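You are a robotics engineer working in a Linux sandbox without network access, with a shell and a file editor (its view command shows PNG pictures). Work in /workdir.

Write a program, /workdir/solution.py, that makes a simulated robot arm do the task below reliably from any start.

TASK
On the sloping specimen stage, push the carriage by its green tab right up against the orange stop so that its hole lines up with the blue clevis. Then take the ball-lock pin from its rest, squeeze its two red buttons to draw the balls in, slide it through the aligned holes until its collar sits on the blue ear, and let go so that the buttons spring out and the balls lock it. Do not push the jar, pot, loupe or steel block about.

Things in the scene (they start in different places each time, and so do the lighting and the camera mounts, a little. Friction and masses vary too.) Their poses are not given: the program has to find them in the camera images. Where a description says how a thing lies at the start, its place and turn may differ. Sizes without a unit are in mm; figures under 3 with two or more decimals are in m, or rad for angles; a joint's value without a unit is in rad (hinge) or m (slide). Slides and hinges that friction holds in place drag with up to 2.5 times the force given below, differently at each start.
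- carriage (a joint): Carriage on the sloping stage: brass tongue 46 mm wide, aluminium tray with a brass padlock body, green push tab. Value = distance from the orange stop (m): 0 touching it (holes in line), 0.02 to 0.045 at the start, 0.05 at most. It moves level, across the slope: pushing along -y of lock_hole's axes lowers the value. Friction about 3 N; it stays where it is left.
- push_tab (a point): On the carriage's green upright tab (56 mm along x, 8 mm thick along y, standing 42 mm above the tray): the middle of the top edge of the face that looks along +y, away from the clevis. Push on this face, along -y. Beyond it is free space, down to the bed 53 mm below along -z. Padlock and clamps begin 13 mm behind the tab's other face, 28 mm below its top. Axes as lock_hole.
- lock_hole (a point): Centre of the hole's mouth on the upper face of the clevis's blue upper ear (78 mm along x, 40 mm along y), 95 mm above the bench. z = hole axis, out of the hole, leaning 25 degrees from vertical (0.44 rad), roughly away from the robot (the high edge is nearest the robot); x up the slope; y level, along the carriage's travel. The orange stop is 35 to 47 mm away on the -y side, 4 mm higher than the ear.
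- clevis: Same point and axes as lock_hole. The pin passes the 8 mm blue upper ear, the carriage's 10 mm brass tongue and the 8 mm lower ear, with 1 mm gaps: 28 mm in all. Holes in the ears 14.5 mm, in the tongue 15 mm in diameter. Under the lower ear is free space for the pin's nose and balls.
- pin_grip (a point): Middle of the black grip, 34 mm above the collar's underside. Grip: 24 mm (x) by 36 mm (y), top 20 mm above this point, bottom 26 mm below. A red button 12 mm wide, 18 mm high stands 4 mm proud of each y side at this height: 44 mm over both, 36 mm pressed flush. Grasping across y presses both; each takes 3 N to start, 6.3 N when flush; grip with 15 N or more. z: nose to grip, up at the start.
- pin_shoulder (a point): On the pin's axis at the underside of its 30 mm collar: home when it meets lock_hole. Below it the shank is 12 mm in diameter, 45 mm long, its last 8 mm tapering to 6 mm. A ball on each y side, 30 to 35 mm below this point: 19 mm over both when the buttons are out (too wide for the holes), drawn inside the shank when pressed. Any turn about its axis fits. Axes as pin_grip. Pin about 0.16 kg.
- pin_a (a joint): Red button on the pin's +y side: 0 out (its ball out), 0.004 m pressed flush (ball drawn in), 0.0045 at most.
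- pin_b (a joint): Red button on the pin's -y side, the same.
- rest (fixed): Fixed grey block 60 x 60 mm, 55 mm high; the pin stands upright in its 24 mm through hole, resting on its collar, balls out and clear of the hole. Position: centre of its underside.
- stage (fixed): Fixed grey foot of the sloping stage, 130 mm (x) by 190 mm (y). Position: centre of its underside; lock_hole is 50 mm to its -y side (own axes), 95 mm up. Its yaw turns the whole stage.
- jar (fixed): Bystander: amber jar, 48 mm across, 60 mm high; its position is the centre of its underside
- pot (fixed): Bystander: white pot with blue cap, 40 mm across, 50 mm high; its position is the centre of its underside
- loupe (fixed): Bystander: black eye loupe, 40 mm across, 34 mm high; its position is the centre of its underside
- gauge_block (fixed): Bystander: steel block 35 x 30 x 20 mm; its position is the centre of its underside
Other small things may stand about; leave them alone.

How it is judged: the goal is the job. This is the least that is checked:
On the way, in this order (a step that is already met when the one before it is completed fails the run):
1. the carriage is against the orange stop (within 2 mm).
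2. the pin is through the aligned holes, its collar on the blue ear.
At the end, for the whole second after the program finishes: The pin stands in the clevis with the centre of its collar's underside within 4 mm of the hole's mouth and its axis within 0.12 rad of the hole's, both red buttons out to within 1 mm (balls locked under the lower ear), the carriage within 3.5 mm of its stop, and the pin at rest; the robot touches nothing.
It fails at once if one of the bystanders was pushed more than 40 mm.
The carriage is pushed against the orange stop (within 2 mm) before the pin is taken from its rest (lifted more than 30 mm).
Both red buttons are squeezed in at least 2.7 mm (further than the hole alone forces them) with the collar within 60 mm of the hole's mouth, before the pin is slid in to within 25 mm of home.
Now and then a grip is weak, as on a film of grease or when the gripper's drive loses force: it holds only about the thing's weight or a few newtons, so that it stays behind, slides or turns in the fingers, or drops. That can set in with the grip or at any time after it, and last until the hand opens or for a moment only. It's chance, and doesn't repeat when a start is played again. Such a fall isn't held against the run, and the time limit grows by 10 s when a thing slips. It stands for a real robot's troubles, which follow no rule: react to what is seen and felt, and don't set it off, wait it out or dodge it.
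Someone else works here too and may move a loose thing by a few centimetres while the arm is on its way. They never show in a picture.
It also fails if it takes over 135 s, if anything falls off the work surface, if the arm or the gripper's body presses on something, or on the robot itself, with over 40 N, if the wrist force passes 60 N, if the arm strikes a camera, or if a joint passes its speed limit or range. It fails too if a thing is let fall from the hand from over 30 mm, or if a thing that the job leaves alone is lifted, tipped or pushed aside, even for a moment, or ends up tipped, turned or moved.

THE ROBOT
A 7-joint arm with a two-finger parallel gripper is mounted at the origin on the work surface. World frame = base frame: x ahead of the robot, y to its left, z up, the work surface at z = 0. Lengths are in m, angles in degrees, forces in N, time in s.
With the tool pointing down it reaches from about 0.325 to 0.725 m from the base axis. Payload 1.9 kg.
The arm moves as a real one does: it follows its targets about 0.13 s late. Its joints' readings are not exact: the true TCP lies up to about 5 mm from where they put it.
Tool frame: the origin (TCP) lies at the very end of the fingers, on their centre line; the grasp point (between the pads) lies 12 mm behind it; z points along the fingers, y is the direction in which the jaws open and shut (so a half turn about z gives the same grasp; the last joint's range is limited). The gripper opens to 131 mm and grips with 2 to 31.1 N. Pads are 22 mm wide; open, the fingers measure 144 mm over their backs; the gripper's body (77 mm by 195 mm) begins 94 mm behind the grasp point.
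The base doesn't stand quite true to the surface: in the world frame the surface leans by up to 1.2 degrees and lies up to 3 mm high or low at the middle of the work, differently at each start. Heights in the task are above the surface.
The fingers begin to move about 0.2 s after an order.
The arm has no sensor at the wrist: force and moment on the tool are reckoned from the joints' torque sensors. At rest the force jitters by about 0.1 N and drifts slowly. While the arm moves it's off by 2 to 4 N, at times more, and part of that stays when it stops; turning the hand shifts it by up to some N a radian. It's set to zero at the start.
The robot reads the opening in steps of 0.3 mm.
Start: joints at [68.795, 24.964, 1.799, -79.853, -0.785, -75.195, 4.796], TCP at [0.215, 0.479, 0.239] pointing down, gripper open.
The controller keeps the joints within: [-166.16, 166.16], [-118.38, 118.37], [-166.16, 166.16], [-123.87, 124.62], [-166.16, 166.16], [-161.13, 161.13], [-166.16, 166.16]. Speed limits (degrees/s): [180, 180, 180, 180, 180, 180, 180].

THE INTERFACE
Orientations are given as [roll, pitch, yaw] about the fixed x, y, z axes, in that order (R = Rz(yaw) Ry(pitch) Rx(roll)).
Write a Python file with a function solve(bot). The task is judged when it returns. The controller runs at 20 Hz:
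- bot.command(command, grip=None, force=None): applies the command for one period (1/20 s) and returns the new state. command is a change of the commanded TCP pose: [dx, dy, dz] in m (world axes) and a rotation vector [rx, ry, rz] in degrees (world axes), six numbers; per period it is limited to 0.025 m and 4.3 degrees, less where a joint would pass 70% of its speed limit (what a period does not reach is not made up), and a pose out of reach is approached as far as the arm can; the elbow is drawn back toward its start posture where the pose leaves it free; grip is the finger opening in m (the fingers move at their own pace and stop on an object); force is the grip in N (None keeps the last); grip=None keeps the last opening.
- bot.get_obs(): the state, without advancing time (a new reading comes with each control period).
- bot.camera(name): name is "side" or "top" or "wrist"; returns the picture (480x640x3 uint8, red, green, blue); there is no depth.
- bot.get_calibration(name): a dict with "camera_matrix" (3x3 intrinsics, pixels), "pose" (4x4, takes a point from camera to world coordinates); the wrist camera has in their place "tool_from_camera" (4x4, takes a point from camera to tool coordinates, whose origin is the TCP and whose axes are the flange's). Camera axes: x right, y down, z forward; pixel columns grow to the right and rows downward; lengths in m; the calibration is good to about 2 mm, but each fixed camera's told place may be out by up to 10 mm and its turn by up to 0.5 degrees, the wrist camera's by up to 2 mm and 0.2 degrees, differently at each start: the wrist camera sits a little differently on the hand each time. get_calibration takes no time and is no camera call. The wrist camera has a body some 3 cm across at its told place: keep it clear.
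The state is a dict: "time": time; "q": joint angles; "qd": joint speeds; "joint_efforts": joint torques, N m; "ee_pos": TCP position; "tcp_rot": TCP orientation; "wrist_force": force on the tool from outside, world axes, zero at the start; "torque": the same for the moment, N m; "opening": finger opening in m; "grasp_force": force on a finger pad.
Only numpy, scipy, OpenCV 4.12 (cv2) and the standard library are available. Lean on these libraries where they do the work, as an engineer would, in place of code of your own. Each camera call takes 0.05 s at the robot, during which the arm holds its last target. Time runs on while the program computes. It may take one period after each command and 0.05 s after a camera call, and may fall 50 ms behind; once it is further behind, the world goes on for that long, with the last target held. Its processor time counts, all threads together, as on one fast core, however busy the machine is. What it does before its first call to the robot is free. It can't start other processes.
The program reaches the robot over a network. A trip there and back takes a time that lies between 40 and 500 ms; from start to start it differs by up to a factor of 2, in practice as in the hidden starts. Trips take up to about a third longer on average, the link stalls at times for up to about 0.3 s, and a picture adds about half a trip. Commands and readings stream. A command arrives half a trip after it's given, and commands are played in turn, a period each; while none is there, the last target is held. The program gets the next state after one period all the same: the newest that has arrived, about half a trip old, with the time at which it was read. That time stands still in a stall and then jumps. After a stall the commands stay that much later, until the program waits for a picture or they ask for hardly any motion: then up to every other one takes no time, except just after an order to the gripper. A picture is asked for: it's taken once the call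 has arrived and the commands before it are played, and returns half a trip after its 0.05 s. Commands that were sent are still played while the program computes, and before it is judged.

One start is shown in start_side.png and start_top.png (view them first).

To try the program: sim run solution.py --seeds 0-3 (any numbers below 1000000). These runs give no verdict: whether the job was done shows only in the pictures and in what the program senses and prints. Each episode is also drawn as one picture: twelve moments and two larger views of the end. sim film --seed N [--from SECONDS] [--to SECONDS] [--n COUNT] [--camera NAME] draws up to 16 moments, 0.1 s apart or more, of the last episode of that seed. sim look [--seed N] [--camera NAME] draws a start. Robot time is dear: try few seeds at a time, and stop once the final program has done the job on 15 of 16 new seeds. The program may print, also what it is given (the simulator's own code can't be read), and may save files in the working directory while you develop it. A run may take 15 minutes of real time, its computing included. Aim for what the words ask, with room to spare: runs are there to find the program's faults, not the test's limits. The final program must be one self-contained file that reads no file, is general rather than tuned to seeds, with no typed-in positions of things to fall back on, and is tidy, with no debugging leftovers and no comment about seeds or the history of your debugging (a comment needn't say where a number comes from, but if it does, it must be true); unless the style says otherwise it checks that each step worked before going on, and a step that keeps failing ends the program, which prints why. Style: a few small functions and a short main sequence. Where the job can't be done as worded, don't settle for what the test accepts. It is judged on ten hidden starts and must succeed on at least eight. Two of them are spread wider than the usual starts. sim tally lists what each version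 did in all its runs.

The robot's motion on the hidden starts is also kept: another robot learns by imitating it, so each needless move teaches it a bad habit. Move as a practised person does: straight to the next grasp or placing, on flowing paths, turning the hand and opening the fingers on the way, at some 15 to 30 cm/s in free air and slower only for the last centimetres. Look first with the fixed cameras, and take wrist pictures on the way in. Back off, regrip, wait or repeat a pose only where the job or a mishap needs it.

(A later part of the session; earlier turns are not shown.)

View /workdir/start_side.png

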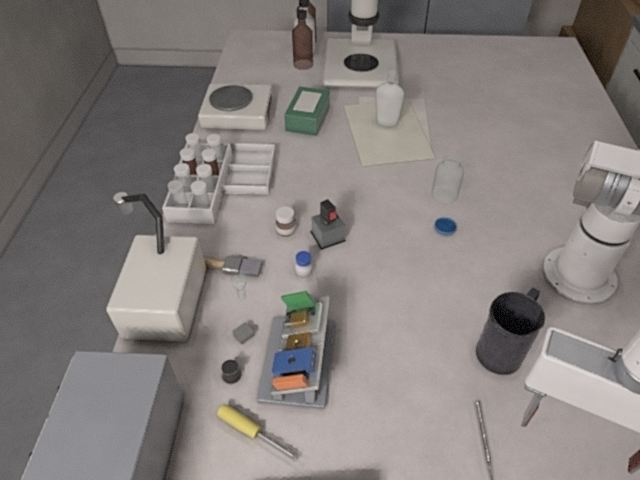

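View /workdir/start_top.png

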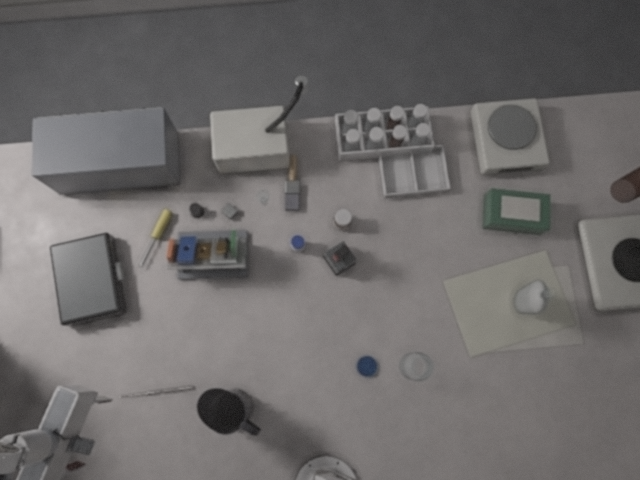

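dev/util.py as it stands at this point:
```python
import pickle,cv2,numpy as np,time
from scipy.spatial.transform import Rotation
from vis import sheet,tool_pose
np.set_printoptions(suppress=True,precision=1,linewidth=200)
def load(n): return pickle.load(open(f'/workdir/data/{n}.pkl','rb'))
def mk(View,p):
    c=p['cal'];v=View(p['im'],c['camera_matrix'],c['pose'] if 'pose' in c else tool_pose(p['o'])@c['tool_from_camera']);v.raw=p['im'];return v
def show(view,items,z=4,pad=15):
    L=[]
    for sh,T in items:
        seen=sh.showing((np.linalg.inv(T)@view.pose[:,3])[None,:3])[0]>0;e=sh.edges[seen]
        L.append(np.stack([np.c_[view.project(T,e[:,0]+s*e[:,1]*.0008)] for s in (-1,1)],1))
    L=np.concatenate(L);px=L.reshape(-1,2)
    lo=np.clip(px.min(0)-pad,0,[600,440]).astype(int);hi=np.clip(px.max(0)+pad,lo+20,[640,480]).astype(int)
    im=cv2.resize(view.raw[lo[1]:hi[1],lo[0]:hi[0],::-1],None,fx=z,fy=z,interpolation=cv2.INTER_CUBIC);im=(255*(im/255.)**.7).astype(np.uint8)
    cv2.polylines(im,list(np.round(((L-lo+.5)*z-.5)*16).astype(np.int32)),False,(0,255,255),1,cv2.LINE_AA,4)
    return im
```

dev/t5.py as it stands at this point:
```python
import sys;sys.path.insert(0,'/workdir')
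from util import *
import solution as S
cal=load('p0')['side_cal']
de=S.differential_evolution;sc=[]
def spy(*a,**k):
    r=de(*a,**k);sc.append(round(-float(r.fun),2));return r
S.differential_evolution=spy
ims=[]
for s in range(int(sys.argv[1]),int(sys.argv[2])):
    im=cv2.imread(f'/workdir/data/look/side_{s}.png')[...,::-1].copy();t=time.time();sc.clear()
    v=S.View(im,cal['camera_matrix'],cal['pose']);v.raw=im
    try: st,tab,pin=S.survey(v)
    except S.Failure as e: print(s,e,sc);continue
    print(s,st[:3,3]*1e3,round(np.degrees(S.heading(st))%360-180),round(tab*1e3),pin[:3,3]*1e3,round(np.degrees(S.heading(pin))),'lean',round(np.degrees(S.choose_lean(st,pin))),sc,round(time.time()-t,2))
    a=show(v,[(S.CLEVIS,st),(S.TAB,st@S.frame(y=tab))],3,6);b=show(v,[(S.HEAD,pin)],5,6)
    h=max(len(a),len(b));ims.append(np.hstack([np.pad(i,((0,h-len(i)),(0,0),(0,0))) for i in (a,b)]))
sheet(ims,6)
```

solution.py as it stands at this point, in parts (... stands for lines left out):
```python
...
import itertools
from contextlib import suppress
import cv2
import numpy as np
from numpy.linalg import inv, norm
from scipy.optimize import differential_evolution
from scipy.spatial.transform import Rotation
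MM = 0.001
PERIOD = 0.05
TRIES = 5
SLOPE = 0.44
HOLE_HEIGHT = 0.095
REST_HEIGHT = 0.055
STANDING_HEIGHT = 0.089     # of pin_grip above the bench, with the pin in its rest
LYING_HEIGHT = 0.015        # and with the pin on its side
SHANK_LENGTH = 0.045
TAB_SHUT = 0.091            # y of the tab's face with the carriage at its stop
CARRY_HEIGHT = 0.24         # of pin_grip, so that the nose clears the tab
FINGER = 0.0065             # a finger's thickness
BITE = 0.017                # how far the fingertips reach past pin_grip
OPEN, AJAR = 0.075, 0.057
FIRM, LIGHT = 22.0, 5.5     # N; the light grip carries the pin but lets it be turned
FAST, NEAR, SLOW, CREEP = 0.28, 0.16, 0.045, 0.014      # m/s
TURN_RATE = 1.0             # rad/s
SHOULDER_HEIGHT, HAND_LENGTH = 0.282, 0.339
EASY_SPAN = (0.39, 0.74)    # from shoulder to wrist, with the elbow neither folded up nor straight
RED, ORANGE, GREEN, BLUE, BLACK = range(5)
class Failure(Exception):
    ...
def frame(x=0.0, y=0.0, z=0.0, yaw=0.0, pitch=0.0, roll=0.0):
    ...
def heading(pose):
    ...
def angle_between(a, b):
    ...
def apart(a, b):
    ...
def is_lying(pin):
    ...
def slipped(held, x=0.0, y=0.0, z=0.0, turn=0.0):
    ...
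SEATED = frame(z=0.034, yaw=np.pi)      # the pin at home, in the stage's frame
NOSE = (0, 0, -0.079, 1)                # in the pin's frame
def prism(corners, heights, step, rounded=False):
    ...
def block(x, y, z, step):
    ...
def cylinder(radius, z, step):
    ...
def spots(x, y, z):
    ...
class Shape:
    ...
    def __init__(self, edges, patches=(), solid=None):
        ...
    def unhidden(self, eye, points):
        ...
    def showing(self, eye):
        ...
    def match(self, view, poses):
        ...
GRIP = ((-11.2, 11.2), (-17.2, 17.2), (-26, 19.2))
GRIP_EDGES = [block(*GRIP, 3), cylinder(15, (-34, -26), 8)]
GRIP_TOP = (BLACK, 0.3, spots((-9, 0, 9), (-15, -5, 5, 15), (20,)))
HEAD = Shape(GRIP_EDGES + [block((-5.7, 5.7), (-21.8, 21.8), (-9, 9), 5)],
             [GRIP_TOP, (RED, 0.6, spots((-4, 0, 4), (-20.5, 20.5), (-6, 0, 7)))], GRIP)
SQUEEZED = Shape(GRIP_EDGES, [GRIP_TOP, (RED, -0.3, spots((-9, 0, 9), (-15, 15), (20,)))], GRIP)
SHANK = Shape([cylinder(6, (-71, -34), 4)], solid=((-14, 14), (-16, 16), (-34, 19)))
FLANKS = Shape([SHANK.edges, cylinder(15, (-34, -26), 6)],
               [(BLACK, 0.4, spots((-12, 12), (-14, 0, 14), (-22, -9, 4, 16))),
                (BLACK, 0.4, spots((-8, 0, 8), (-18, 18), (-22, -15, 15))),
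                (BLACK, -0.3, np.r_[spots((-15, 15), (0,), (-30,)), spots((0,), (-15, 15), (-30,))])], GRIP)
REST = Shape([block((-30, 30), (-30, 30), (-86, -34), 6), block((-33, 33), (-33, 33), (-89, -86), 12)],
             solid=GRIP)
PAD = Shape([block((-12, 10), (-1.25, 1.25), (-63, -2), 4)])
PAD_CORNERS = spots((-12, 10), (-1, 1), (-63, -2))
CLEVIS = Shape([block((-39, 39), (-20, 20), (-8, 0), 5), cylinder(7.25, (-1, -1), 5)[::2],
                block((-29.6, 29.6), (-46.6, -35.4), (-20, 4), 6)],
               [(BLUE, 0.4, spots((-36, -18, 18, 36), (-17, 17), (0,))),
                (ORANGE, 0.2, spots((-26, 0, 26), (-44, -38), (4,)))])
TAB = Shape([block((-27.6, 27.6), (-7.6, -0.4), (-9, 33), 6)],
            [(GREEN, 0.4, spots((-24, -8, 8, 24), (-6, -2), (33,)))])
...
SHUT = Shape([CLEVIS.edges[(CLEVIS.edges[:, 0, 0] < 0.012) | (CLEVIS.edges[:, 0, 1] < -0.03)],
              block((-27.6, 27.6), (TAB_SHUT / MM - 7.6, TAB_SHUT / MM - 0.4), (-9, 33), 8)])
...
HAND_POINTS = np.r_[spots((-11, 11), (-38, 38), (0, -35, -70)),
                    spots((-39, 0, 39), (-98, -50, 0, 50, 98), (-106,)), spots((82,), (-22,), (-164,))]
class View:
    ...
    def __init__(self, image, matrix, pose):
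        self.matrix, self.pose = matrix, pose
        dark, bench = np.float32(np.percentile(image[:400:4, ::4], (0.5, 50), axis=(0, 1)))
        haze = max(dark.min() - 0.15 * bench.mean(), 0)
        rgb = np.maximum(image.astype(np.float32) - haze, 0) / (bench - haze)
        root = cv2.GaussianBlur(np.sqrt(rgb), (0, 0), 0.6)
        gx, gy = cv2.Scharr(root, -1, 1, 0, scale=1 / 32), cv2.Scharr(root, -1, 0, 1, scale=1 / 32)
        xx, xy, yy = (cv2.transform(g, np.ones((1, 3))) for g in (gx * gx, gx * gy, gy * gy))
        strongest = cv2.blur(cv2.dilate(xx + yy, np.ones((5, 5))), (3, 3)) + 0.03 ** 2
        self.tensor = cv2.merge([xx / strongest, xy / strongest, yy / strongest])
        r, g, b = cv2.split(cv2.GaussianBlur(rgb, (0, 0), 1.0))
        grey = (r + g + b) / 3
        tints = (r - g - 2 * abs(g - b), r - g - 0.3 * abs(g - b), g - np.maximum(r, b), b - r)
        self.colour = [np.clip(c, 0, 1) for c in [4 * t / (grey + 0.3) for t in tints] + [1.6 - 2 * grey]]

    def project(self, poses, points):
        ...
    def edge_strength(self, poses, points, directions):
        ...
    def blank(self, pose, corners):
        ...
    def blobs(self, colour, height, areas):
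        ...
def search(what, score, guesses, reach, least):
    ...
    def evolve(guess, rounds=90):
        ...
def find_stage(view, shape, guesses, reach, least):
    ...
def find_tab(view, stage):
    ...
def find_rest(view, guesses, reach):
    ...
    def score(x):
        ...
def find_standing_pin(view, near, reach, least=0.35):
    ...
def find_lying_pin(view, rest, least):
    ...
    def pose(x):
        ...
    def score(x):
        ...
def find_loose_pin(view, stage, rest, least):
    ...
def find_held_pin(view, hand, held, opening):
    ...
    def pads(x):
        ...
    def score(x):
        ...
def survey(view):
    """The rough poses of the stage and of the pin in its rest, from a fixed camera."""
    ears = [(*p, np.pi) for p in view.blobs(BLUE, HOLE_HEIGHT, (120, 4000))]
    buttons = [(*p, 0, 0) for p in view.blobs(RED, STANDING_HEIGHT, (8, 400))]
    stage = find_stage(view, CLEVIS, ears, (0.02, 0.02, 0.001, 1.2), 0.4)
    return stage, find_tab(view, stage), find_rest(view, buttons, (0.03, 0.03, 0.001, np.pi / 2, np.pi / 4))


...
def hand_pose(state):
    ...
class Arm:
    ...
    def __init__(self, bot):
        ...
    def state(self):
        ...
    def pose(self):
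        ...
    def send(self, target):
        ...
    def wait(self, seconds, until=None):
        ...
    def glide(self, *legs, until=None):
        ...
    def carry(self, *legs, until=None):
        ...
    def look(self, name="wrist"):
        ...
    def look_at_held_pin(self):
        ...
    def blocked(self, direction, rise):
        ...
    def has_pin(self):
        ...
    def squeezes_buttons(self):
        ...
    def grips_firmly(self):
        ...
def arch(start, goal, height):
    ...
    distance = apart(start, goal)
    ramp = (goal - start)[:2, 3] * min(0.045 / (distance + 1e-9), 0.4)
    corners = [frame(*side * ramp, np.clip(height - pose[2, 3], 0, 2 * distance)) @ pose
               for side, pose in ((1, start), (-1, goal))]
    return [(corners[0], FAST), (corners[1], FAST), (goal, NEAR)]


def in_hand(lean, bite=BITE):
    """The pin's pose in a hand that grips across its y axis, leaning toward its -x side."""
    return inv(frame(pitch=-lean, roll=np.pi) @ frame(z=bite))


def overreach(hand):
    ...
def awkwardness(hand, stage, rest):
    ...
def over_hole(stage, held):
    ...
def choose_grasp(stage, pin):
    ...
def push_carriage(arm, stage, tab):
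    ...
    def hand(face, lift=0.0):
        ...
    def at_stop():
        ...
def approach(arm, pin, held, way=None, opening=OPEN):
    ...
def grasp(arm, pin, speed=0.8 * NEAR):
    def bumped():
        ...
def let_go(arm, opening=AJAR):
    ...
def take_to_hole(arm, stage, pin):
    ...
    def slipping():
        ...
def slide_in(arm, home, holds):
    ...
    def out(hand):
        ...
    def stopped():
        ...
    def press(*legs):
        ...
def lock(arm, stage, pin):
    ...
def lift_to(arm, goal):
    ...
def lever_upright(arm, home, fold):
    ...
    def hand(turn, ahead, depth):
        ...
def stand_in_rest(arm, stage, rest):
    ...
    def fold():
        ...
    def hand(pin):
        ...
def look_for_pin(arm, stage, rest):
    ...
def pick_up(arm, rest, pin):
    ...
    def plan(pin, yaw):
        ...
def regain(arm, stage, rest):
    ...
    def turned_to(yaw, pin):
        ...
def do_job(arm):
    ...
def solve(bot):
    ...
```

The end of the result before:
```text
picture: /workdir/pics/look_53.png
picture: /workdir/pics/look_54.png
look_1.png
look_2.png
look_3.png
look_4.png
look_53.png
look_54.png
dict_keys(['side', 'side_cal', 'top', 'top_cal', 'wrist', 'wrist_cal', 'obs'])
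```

```bash
cd /workdir; for s in $(seq 30 69); do for c in side top; do f=$(sim look --seed $s --camera $c | awk '{print $2}'); mv $f data/look/${c}_$s.png; done; done; cd dev; cat > t5.py <<'E'
import sys;sys.path.insert(0,'/workdir')
from util import *
import solution as S,os
de=S.differential_evolution;sc=[]
def spy(*a,**k):
    r=de(*a,**k)
    if k['maxiter']>20: sc.append(round(-float(r.fun),2))
    return r
S.differential_evolution=spy
for s in range(int(sys.argv[1]),int(sys.argv[2])):
  out=[s]
  for c in ('side','top'):
    cal=load('p0')[c+'_cal']
    im=cv2.imread(f'/workdir/data/look/{c}_{s}.png')[...,::-1].copy();sc.clear()
    v=S.View(im,cal['camera_matrix'],cal['pose'])
    try: st,tab,pin=S.survey(v)
    except S.Failure as e: out+=[c,e,list(sc)];continue
    h=S.choose_grasp(st,pin)
    out+=[c,np.round(st[:2,3]*1e3),round(np.degrees(S.heading(st))%360-180),round(tab*1e3),np.round(pin[:2,3]*1e3),round(np.degrees(S.heading(pin))),'lean',round(np.degrees(S.angle_between(h,S.in_hand(0)))),list(sc)]
  print(*out)
E
python3 t5.py 30 70
```

```text
30 side [508. 312.] 6 119 [ 465. -260.] -12 lean 9 [1.0, 0.53, 0.96] top [517. 322.] 5 123 [ 461. -258.] -14 lean 11 [0.62, 0.17, 0.78]
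31 side [ 486. -164.] -3 108 [443. 236.] 21 lean 0 [0.84, 0.49, 0.82] top [ 484. -183.] 4 113 [401. 215.] 29 lean 0 [0.85, 0.35, 0.64]
32 side [ 493. -156.] -6 135 [527. 124.] 6 lean 0 [0.84, 0.68, 0.98] top cannot see the pin in its rest [0.82, 0.34, 0.35]
33 side [ 463. -266.] -10 130 [553. 178.] 1 lean 0 [0.8, 0.59, 0.85] top [ 458. -247.] -11 120 [567. 185.] -3 lean 0 [0.91, 0.49, 0.64]
34 side [545. 243.] 11 116 [ 570. -202.] -3 lean 10 [0.85, 0.66, 0.97] top [549. 235.] 6 113 [ 526. -203.] -9 lean 10 [0.88, 0.44, 0.53]
35 side [469. -47.] 16 97 [402. 202.] 40 lean 0 [0.7, 0.5, 0.89] top cannot see the pin in its rest [0.83, 0.37, 0.36]
36 side [551. 165.] -3 132 [ 572. -234.] 10 lean 6 [0.83, 0.52, 1.05] top [554. 178.] -4 136 [ 552. -224.] 5 lean 7 [0.96, 0.28, 0.74]
37 side [542. -44.] 11 114 [494. 227.] 6 lean 0 [0.72, 0.46, 0.92] top [513. -82.] 10 114 [467. 194.] 8 lean 0 [0.73, 0.33, 0.76]
38 side [451.  95.] 9 126 [ 568. -301.] 11 lean 0 [0.92, 0.54, 0.95] top [466. 103.] 5 125 [ 549. -292.] 18 lean 0 [0.89, 0.19, 0.69]
39 side [482. -57.] -6 124 [561. 107.] -13 lean 0 [0.9, 0.5, 0.87] top cannot see the pin in its rest [0.71, 0.25, 0.28]
40 side [ 583. -170.] -19 108 [475.  93.] -6 lean 13 [0.73, 0.54, 0.92] top cannot see the pin in its rest [0.73, 0.38, 0.42]
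41 side [610. 201.] 12 118 [556. -67.] -10 lean 18 [0.84, 0.51, 1.07] top cannot see the tab [0.91, 0.14]
42 side [554. 144.] 8 132 [ 547. -136.] 0 lean 7 [0.47, 0.35, 0.87] top [587. 131.] 7 129 [ 572. -149.] -1 lean 11 [0.94, 0.28, 0.6]
43 side [421. 124.] 15 114 [ 564. -109.] -15 lean 0 [0.83, 0.6, 1.02] top cannot see the pin in its rest [0.86, 0.15, 0.24]
44 side [531. 133.] 21 124 [629. -62.] 24 lean 2 [0.81, 0.43, 0.79] top [515. 132.] 20 129 [605. -71.] 22 lean 0 [0.9, 0.3, 0.61]
45 side [480. 179.] 14 115 [577. -73.] 10 lean 0 [0.76, 0.55, 0.97] top [497. 167.] 12 123 [587. -95.] 12 lean 0 [0.87, 0.2, 0.6]
46 side [463.  81.] 10 112 [ 598. -252.] 18 lean 0 [0.85, 0.51, 1.08] top [477.  80.] 6 107 [ 589. -263.] 24 lean 0 [0.88, 0.23, 0.79]
47 side [513. 139.] -16 130 [ 458. -276.] 13 lean 0 [0.82, 0.56, 1.02] top [534. 120.] -15 131 [ 477. -306.] 15 lean 0 [0.94, 0.47, 0.6]
48 side [468. 258.] 14 115 [460.   3.] -10 lean 0 [0.75, 0.43, 0.86] top cannot see the pin in its rest [0.91, 0.33, 0.33]
49 side [487. 145.] 6 124 [ 578. -187.] 26 lean 0 [0.7, 0.55, 0.83] top [475. 117.] 5 125 [ 569. -230.] 34 lean 0 [0.9, 0.23, 0.69]
50 side [576. 213.] 23 110 [ 484. -171.] -11 lean 14 [0.8, 0.5, 0.97] top [593. 221.] 19 114 [ 471. -161.] -9 lean 17 [0.97, 0.2, 0.65]
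51 side [ 581. -293.] -9 133 [644.  61.] -26 lean 19 [0.8, 0.53, 0.93] top [ 535. -255.] -15 126 [ 530. -239.] 23 lean 10 [0.82, 0.54, 0.54]
52 side [ 574. -137.] -20 108 [481. 153.] 0 lean 10 [0.71, 0.47, 0.89] top [ 549. -121.] -20 109 [468. 179.] -3 lean 5 [0.74, 0.6, 0.8]
53 side [538. -63.] 19 125 [564. 185.] 18 lean 0 [0.75, 0.54, 0.9] top cannot see the pin in its rest [0.84, 0.32, 0.31]
54 side [ 473. -114.] 7 114 [564. 114.] -41 lean 0 [0.86, 0.5, 0.79] top cannot see the pin in its rest [0.83, 0.36, 0.28]
55 side [440. -83.] -10 120 [588. 265.] -19 lean 0 [0.84, 0.5, 0.74] top [469. -70.] -11 114 [629. 266.] -23 lean 0 [0.79, 0.42, 0.62]
56 side [496. 188.] 13 111 [ 573. -165.] 12 lean 0 [0.91, 0.46, 0.96] top [517. 184.] 12 110 [ 586. -168.] 13 lean 2 [0.92, 0.24, 0.77]
57 side [557. 266.] -7 136 [ 435. -250.] 17 lean 13 [0.91, 0.63, 1.09] top [559. 250.] -5 135 [ 442. -263.] 23 lean 11 [0.88, 0.31, 0.76]
58 side [503. -12.] -9 121 [578. 249.] 24 lean 0 [0.87, 0.61, 0.83] top cannot see the pin in its rest [0.74, 0.31, 0.23]
59 side [ 505. -253.] -4 128 [561. 211.] 17 lean 3 [0.88, 0.56, 0.88] top cannot see the pin in its rest [0.87, 0.49, 0.34]
60 side [ 473. -166.] 25 90 [608. 187.] 19 lean 0 [0.42, 0.29, 0.76] top cannot see the pin in its rest [0.81, 0.4, 0.41]
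61 side [593. -83.] 15 100 [590. 264.] 30 lean 10 [0.54, 0.47, 0.79] top cannot see the pin in its rest [0.81, 0.43, 0.42]
62 side [ 540. -122.] -8 111 [406. 165.] -2 lean 3 [0.75, 0.49, 0.84] top cannot see the pin in its rest [0.78, 0.31, 0.34]
63 side [ 398. -230.] 1 98 [400. 178.] -24 lean 0 [0.79, 0.47, 0.82] top cannot see the pin in its rest [0.88, 0.49, 0.22]
64 side [ 536. -219.] -5 118 [431. 244.] 16 lean 7 [0.8, 0.55, 0.87] top [ 510. -212.] -6 113 [420. 249.] 19 lean 2 [0.9, 0.45, 0.66]
65 side [458. -31.] -11 118 [400. 178.] -20 lean 0 [0.83, 0.49, 0.86] top [468. -25.] -13 121 [418. 191.] -23 lean 0 [0.73, 0.4, 0.6]
66 side cannot see the clevis [0.3] top [ 456. -230.] 2 129 [462. 197.] -27 lean 0 [0.85, 0.34, 0.7]
67 side [ 465. -157.] -5 137 [422. 200.] -2 lean 0 [0.88, 0.68, 0.95] top [ 445. -123.] -9 131 [421. 227.] -7 lean 0 [0.78, 0.4, 0.76]
68 side [485. 329.] 6 115 [ 514. -137.] -9 lean 7 [0.73, 0.5, 0.87] top [503. 313.] -1 125 [ 469. -185.] -14 lean 7 [0.93, 0.46, 0.55]
69 side [489. 293.] 9 128 [471. -69.] 5 lean 5 [0.98, 0.6, 0.92] top cannot see the pin in its rest [0.49, 0.25, 0.19]
```

```bash
cd /workdir/dev; cat > t15.py <<'E'
exec(open('t5.py').read().split('for s in')[0])
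ims=[]
for s in (66,60,42,61):
    cal=load('p0')['side_cal'];im=cv2.imread(f'/workdir/data/look/side_{s}.png')[...,::-1].copy()
    v=S.View(im,cal['camera_matrix'],cal['pose']);v.raw=im
    B=v.blobs(S.BLUE,.095,(120,4000));print(s,np.array(B)*1e3)
    st=S.find_stage(v,S.CLEVIS,[(*p,np.pi) for p in B],(0.02, 0.02, 0.001, 1.2),0);print(st[:3,3]*1e3,sc[-1])
    o=im[...,::-1].copy();o[v.colour[S.BLUE]>.3]=(255,255,0)
    ims+=[im[...,::-1].copy(),o,show(v,[(S.CLEVIS,st)],5,20)]
sheet(ims,3)
E
python3 t15.py
```

View /workdir/pics/m.png

```text
66 [[ 491.4 -148.9   95. ]
 [ 562.6  292.2   95. ]
 [ 340.8  -54.3   95. ]
 [  45.4  261.    95. ]]
[ 473.5 -162.7   94. ] 0.3
60 [[ 488.5 -147.1   95. ]
 [ 668.7 -387.1   95. ]
 [ 665.6  299.6   95. ]
 [ 321.5  -34.9   95. ]
 [  28.9  264.5   95. ]
 [ 693.9   81.6   95. ]]
[ 473.  -166.    95.9] 0.42
42 [[ 564.9  164.1   95. ]
 [ 630.5 -418.8   95. ]
 [ 308.   -29.    95. ]
 [ 644.3  -22.9   95. ]
 [ 573.6   11.1   95. ]
 [  69.8  309.7   95. ]]
[553.6 144.2  96. ] 0.47
61 [[ 605.1 -102.7   95. ]
 [ 625.2  376.1   95. ]
 [ 340.4  -93.1   95. ]
 [ 589.2  300.8   95. ]
 [-100.7 -344.1   95. ]
 [ 774.1   36.3   95. ]
 [-181.9 -321.9   95. ]
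 [ 514.7  487.2   95. ]]
[592.9 -82.7  94. ] 0.54
```

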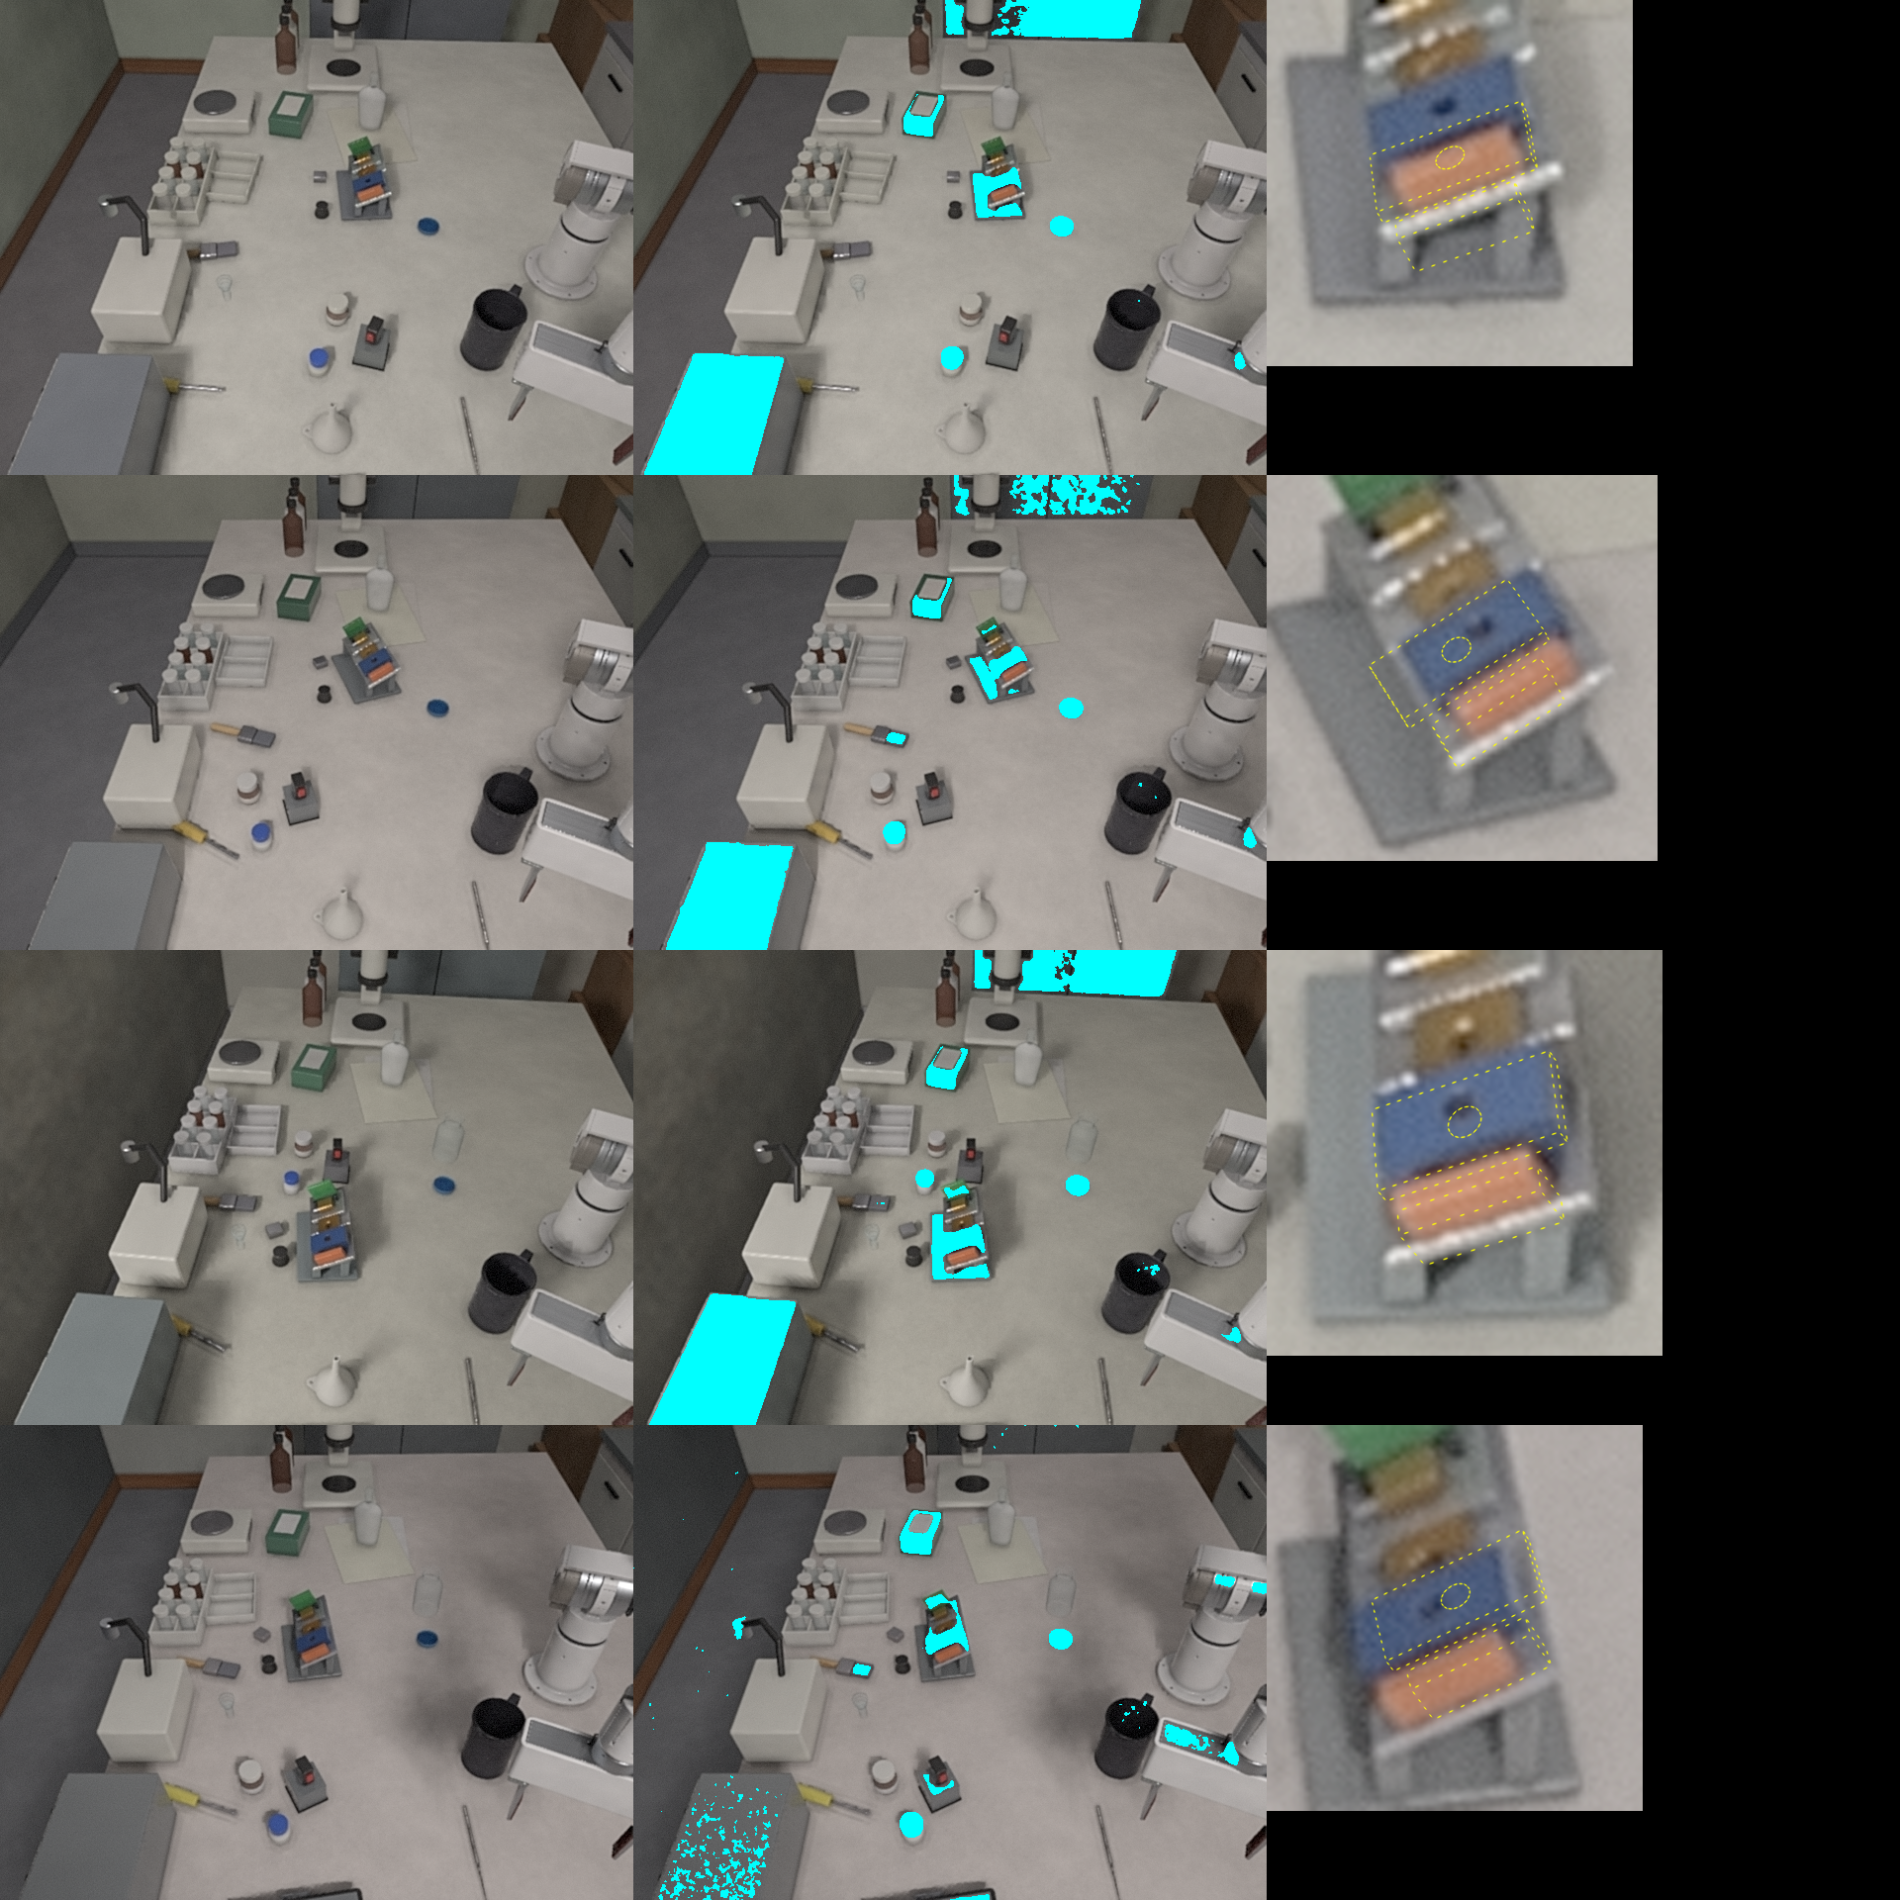

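```bash
cd /workdir && python3 - <<'E'
s=open('solution.py').read()
s=s.replace("g - np.maximum(r, b), b - r)","g - np.maximum(r, b),\n                 b - r - 0.15 * grey)")
s=s.replace("ears, (0.02, 0.02, 0.001, 1.2), 0.4)","ears, (0.03, 0.03, 0.001, 1.2), 0.4)")
s=s.replace("def in_hand(lean, bite=BITE):","def in_hand(lean):").replace("@ frame(z=bite))","@ frame(z=BITE))")
open('solution.py','w').write(s)
E
cd dev; python3 t15.py >/dev/null; python3 t5.py 0 24 | cut -c1-170; python3 t5.py 30 70 | cut -c1-170
```

View /workdir/pics/m.png

```text
0 side [465. 290.] -20 111 [457. -72.] 32 lean 0 [0.85, 0.68, 0.94] top [478. 293.] -19 112 [465. -78.] 35 lean 0 [0.91, 0.4, 0.55]
1 side [ 430. -242.] 22 125 [501. 173.] 4 lean 0 [0.77, 0.58, 0.85] top [ 429. -233.] 19 128 [501. 177.] 3 lean 0 [0.46, 0.57, 0.82]
2 side [488. 296.] -18 123 [ 498. -122.] -26 lean 0 [0.67, 0.49, 0.97] top [508. 295.] -17 127 [ 506. -132.] -24 lean 2 [0.76, 0.33, 0.56]
3 side [ 476. -100.] 4 119 [577.  69.] -8 lean 0 [0.78, 0.58, 0.99] top cannot see the pin in its rest [0.8, 0.44, 0.24]
4 side [445. 318.] -13 128 [ 491. -235.] 3 lean 0 [0.85, 0.62, 1.01] top [474. 302.] -23 128 [ 426. -253.] -15 lean 0 [0.82, 0.41, 0.73]
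5 side [ 583. -131.] -10 122 [536. 208.] -29 lean 11 [0.65, 0.53, 0.74] top cannot see the pin in its rest [0.8, 0.41, 0.38]
6 side [443. 171.] -3 130 [632. -74.] 6 lean 0 [0.67, 0.6, 0.95] top [430. 148.] -5 133 [ 612. -116.] 12 lean 0 [0.56, 0.24, 0.59]
7 side [ 565. -226.] -9 132 [582.  83.] -8 lean 13 [0.55, 0.52, 0.89] top [ 521. -220.] -18 120 [584.  76.] -13 lean 6 [0.73, 0.51, 0.72]
8 side [467. 192.] 14 112 [ 562. -102.] -15 lean 0 [0.59, 0.46, 0.89] top cannot see the pin in its rest [0.88, 0.32, 0.28]
9 side [548. -64.] 12 126 [576. 127.] -23 lean 2 [0.79, 0.58, 0.83] top cannot see the pin in its rest [0.8, 0.37, 0.38]
10 side [602. 314.] -14 125 [ 509. -148.] 8 lean 24 [0.54, 0.35, 1.01] top cannot see the pin in its rest [0.85, 0.33, 0.31]
11 side [423. 304.] -16 118 [ 587. -181.] -24 lean 0 [0.88, 0.59, 0.9] top [419. 304.] -18 114 [ 553. -178.] -32 lean 0 [0.8, 0.38, 0.73]
12 side [529. -67.] -13 121 [501. 212.] -19 lean 0 [0.72, 0.55, 0.8] top [542. -40.] -13 112 [519. 240.] -32 lean 1 [0.7, 0.3, 0.63]
13 side [509.  25.] -10 116 [549. 239.] -15 lean 0 [0.78, 0.54, 0.87] top cannot see the pin in its rest [0.74, 0.31, 0.27]
14 side [640.  -4.] 15 122 [565. 214.] 22 lean 18 [0.74, 0.55, 0.81] top cannot see the pin in its rest [0.73, 0.31, 0.35]
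15 side [509. 341.] -19 131 [ 481. -299.] -8 lean 6 [0.88, 0.55, 0.88] top [542. 322.] -19 132 [ 504. -321.] -5 lean 11 [0.49, 0.18, 0.65]
16 side [458. -49.] -1 130 [393. 240.] 13 lean 0 [0.91, 0.63, 0.94] top [428. -38.] -12 122 [417. 251.] 4 lean 0 [0.77, 0.27, 0.7]
17 side [556. 203.] -5 139 [ 459. -248.] -24 lean 8 [0.75, 0.67, 0.98] top [578. 182.] -6 136 [ 462. -260.] -24 lean 11 [0.86, 0.44, 0.69]
18 side [ 472. -228.] -17 132 [542. 129.] -5 lean 0 [0.62, 0.57, 0.89] top cannot see the pin in its rest [0.75, 0.52, 0.4]
19 side [ 602. -119.] -18 123 [410. 204.] -13 lean 14 [0.75, 0.61, 0.93] top cannot see the pin in its rest [0.78, 0.37, 0.45]
20 side [ 499. -290.] 4 121 [526. 205.] -2 lean 3 [0.86, 0.5, 0.92] top [ 482. -247.] 0 109 [536. 227.] -8 lean 0 [0.47, 0.31, 0.71]
21 side [491. 326.] -15 112 [ 420. -103.] 19 lean 1 [0.78, 0.56, 0.89] top cannot see the pin in its rest [0.84, 0.42, 0.44]
22 side [459. -48.] 9 116 [612. 174.] 11 lean 0 [0.57, 0.43, 0.78] top cannot see the pin in its rest [0.69, 0.43, 0.11]
23 side [457. 177.] -13 126 [ 622. -114.] -17 lean 0 [0.85, 0.62, 1.08] top cannot see the pin in its rest [0.85, 0.36, 0.39]
30 side [508. 312.] 6 117 [ 465. -260.] -12 lean 9 [0.98, 0.53, 0.96] top [517. 322.] 5 123 [ 461. -258.] -14 lean 11 [0.44, 0.17, 0.78]
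31 side [ 485. -164.] -4 98 [443. 236.] 21 lean 0 [0.76, 0.42, 0.82] top [ 484. -183.] 4 113 [401. 215.] 29 lean 0 [0.78, 0.35, 0.64]
32 side [ 493. -156.] -7 133 [527. 124.] 6 lean 0 [0.73, 0.68, 0.98] top cannot see the pin in its rest [0.75, 0.35, 0.35]
33 side [ 463. -267.] -10 127 [553. 178.] 1 lean 0 [0.69, 0.58, 0.85] top [ 458. -247.] -11 120 [567. 185.] -3 lean 0 [0.89, 0.49, 0.64]
34 side [545. 243.] 10 117 [ 570. -202.] -3 lean 10 [0.77, 0.66, 0.97] top [549. 235.] 6 113 [ 526. -203.] -9 lean 10 [0.77, 0.44, 0.53]
35 side [469. -47.] 16 97 [402. 202.] 40 lean 0 [0.6, 0.5, 0.89] top cannot see the pin in its rest [0.76, 0.37, 0.36]
36 side [551. 166.] -3 132 [ 572. -234.] 10 lean 6 [0.77, 0.52, 1.05] top [554. 178.] -4 136 [ 552. -224.] 5 lean 7 [0.89, 0.29, 0.74]
37 side [542. -44.] 12 113 [494. 227.] 6 lean 0 [0.58, 0.46, 0.92] top [513. -82.] 10 114 [467. 194.] 8 lean 0 [0.67, 0.33, 0.76]
38 side [451.  95.] 9 127 [ 568. -301.] 11 lean 0 [0.88, 0.54, 0.95] top [466. 103.] 4 124 [ 549. -292.] 18 lean 0 [0.82, 0.2, 0.69]
39 side [482. -57.] -6 123 [561. 107.] -13 lean 0 [0.79, 0.5, 0.87] top cannot see the pin in its rest [0.6, 0.24, 0.28]
40 side [ 583. -170.] -19 108 [475.  93.] -6 lean 13 [0.64, 0.53, 0.92] top cannot see the pin in its rest [0.62, 0.38, 0.42]
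41 side [610. 202.] 11 119 [556. -67.] -10 lean 18 [0.77, 0.51, 1.07] top [640. 196.] 13 122 [588. -82.] -10 lean 23 [0.84, 0.15, 0.53]
42 side [555. 137.] 6 126 [ 547. -136.] 0 lean 7 [0.7, 0.36, 0.87] top [587. 131.] 7 129 [ 572. -149.] -1 lean 11 [0.82, 0.28, 0.6]
43 side [421. 124.] 15 114 [ 564. -109.] -15 lean 0 [0.75, 0.61, 1.02] top cannot see the tab [0.8, 0.15]
44 side [531. 134.] 22 124 [629. -62.] 24 lean 2 [0.7, 0.43, 0.79] top [515. 132.] 20 129 [605. -71.] 22 lean 0 [0.86, 0.3, 0.61]
45 side [480. 180.] 14 115 [577. -73.] 10 lean 0 [0.67, 0.55, 0.97] top [497. 167.] 11 124 [587. -95.] 12 lean 0 [0.84, 0.21, 0.6]
46 side [463.  81.] 9 112 [ 598. -252.] 18 lean 0 [0.77, 0.51, 1.08] top [477.  80.] 6 107 [ 589. -263.] 24 lean 0 [0.82, 0.23, 0.79]
47 side [512. 140.] -15 130 [ 458. -276.] 13 lean 0 [0.78, 0.57, 1.02] top [534. 120.] -14 131 [ 477. -306.] 15 lean 0 [0.91, 0.47, 0.6]
48 side [467. 259.] 14 116 [460.   3.] -10 lean 0 [0.69, 0.43, 0.86] top cannot see the pin in its rest [0.87, 0.34, 0.33]
49 side [487. 145.] 6 124 [ 578. -187.] 26 lean 0 [0.57, 0.55, 0.83] top [475. 117.] 5 125 [ 569. -230.] 34 lean 0 [0.83, 0.23, 0.69]
50 side [576. 213.] 23 111 [ 484. -171.] -11 lean 14 [0.75, 0.5, 0.97] top [593. 221.] 19 114 [ 471. -161.] -9 lean 17 [0.94, 0.2, 0.65]
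51 side [ 581. -293.] -10 122 [644.  61.] -26 lean 19 [0.73, 0.46, 0.93] top [ 536. -255.] -14 126 [ 530. -239.] 23 lean 10 [0.75, 0.54, 0.54]
52 side [ 574. -137.] -20 108 [481. 153.] 0 lean 10 [0.62, 0.48, 0.89] top [ 549. -122.] -20 109 [468. 179.] -3 lean 5 [0.68, 0.59, 0.8]
53 side [538. -63.] 18 104 [564. 185.] 18 lean 0 [0.66, 0.58, 0.9] top cannot see the pin in its rest [0.76, 0.32, 0.31]
54 side [ 472. -114.] 5 115 [564. 114.] -41 lean 0 [0.81, 0.52, 0.79] top cannot see the pin in its rest [0.76, 0.35, 0.28]
55 side [439. -83.] -10 122 [588. 265.] -19 lean 0 [0.77, 0.5, 0.74] top [469. -70.] -11 114 [629. 266.] -23 lean 0 [0.72, 0.42, 0.62]
56 side [495. 187.] 12 111 [ 573. -165.] 12 lean 0 [0.88, 0.46, 0.96] top [517. 184.] 11 111 [ 586. -168.] 13 lean 2 [0.87, 0.24, 0.77]
57 side [557. 266.] -7 136 [ 435. -250.] 17 lean 13 [0.89, 0.63, 1.09] top [559. 250.] -5 135 [ 442. -263.] 23 lean 11 [0.84, 0.32, 0.76]
58 side [502. -12.] -10 121 [578. 249.] 24 lean 0 [0.82, 0.61, 0.83] top cannot see the pin in its rest [0.61, 0.31, 0.23]
59 side [ 504. -253.] -6 125 [561. 211.] 17 lean 3 [0.83, 0.54, 0.88] top cannot see the pin in its rest [0.84, 0.49, 0.34]
60 side [ 460. -183.] 20 107 [608. 187.] 19 lean 0 [0.62, 0.49, 0.76] top cannot see the pin in its rest [0.73, 0.4, 0.41]
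61 side [604. -73.] 13 125 [590. 264.] 30 lean 13 [0.81, 0.57, 0.79] top cannot see the pin in its rest [0.77, 0.45, 0.42]
62 side [ 540. -122.] -8 112 [406. 165.] -2 lean 3 [0.67, 0.49, 0.84] top cannot see the pin in its rest [0.73, 0.32, 0.34]
63 side [ 397. -230.] 1 98 [400. 178.] -24 lean 0 [0.74, 0.47, 0.82] top cannot see the pin in its rest [0.79, 0.49, 0.22]
64 side [ 535. -219.] -6 115 [431. 244.] 16 lean 7 [0.72, 0.55, 0.87] top [ 509. -212.] -7 114 [420. 249.] 19 lean 2 [0.88, 0.45, 0.66]
65 side [457. -31.] -12 117 [400. 178.] -20 lean 0 [0.77, 0.49, 0.86] top [468. -25.] -13 122 [418. 191.] -23 lean 0 [0.63, 0.39, 0.6]
66 side [ 477. -199.] 7 108 [461. 222.] -22 lean 0 [0.79, 0.62, 0.95] top [ 456. -230.] 2 129 [462. 197.] -27 lean 0 [0.77, 0.34, 0.7]
67 side [ 465. -157.] -6 139 [422. 200.] -2 lean 0 [0.82, 0.69, 0.95] top [ 445. -123.] -9 131 [421. 227.] -7 lean 0 [0.73, 0.4, 0.76]
68 side [485. 330.] 5 114 [ 514. -137.] -9 lean 7 [0.64, 0.46, 0.87] top [503. 313.] -1 125 [ 469. -185.] -14 lean 7 [0.87, 0.46, 0.55]
69 side [488. 292.] 9 128 [471. -69.] 5 lean 5 [0.97, 0.6, 0.92] top cannot see the clevis [0.08]
```

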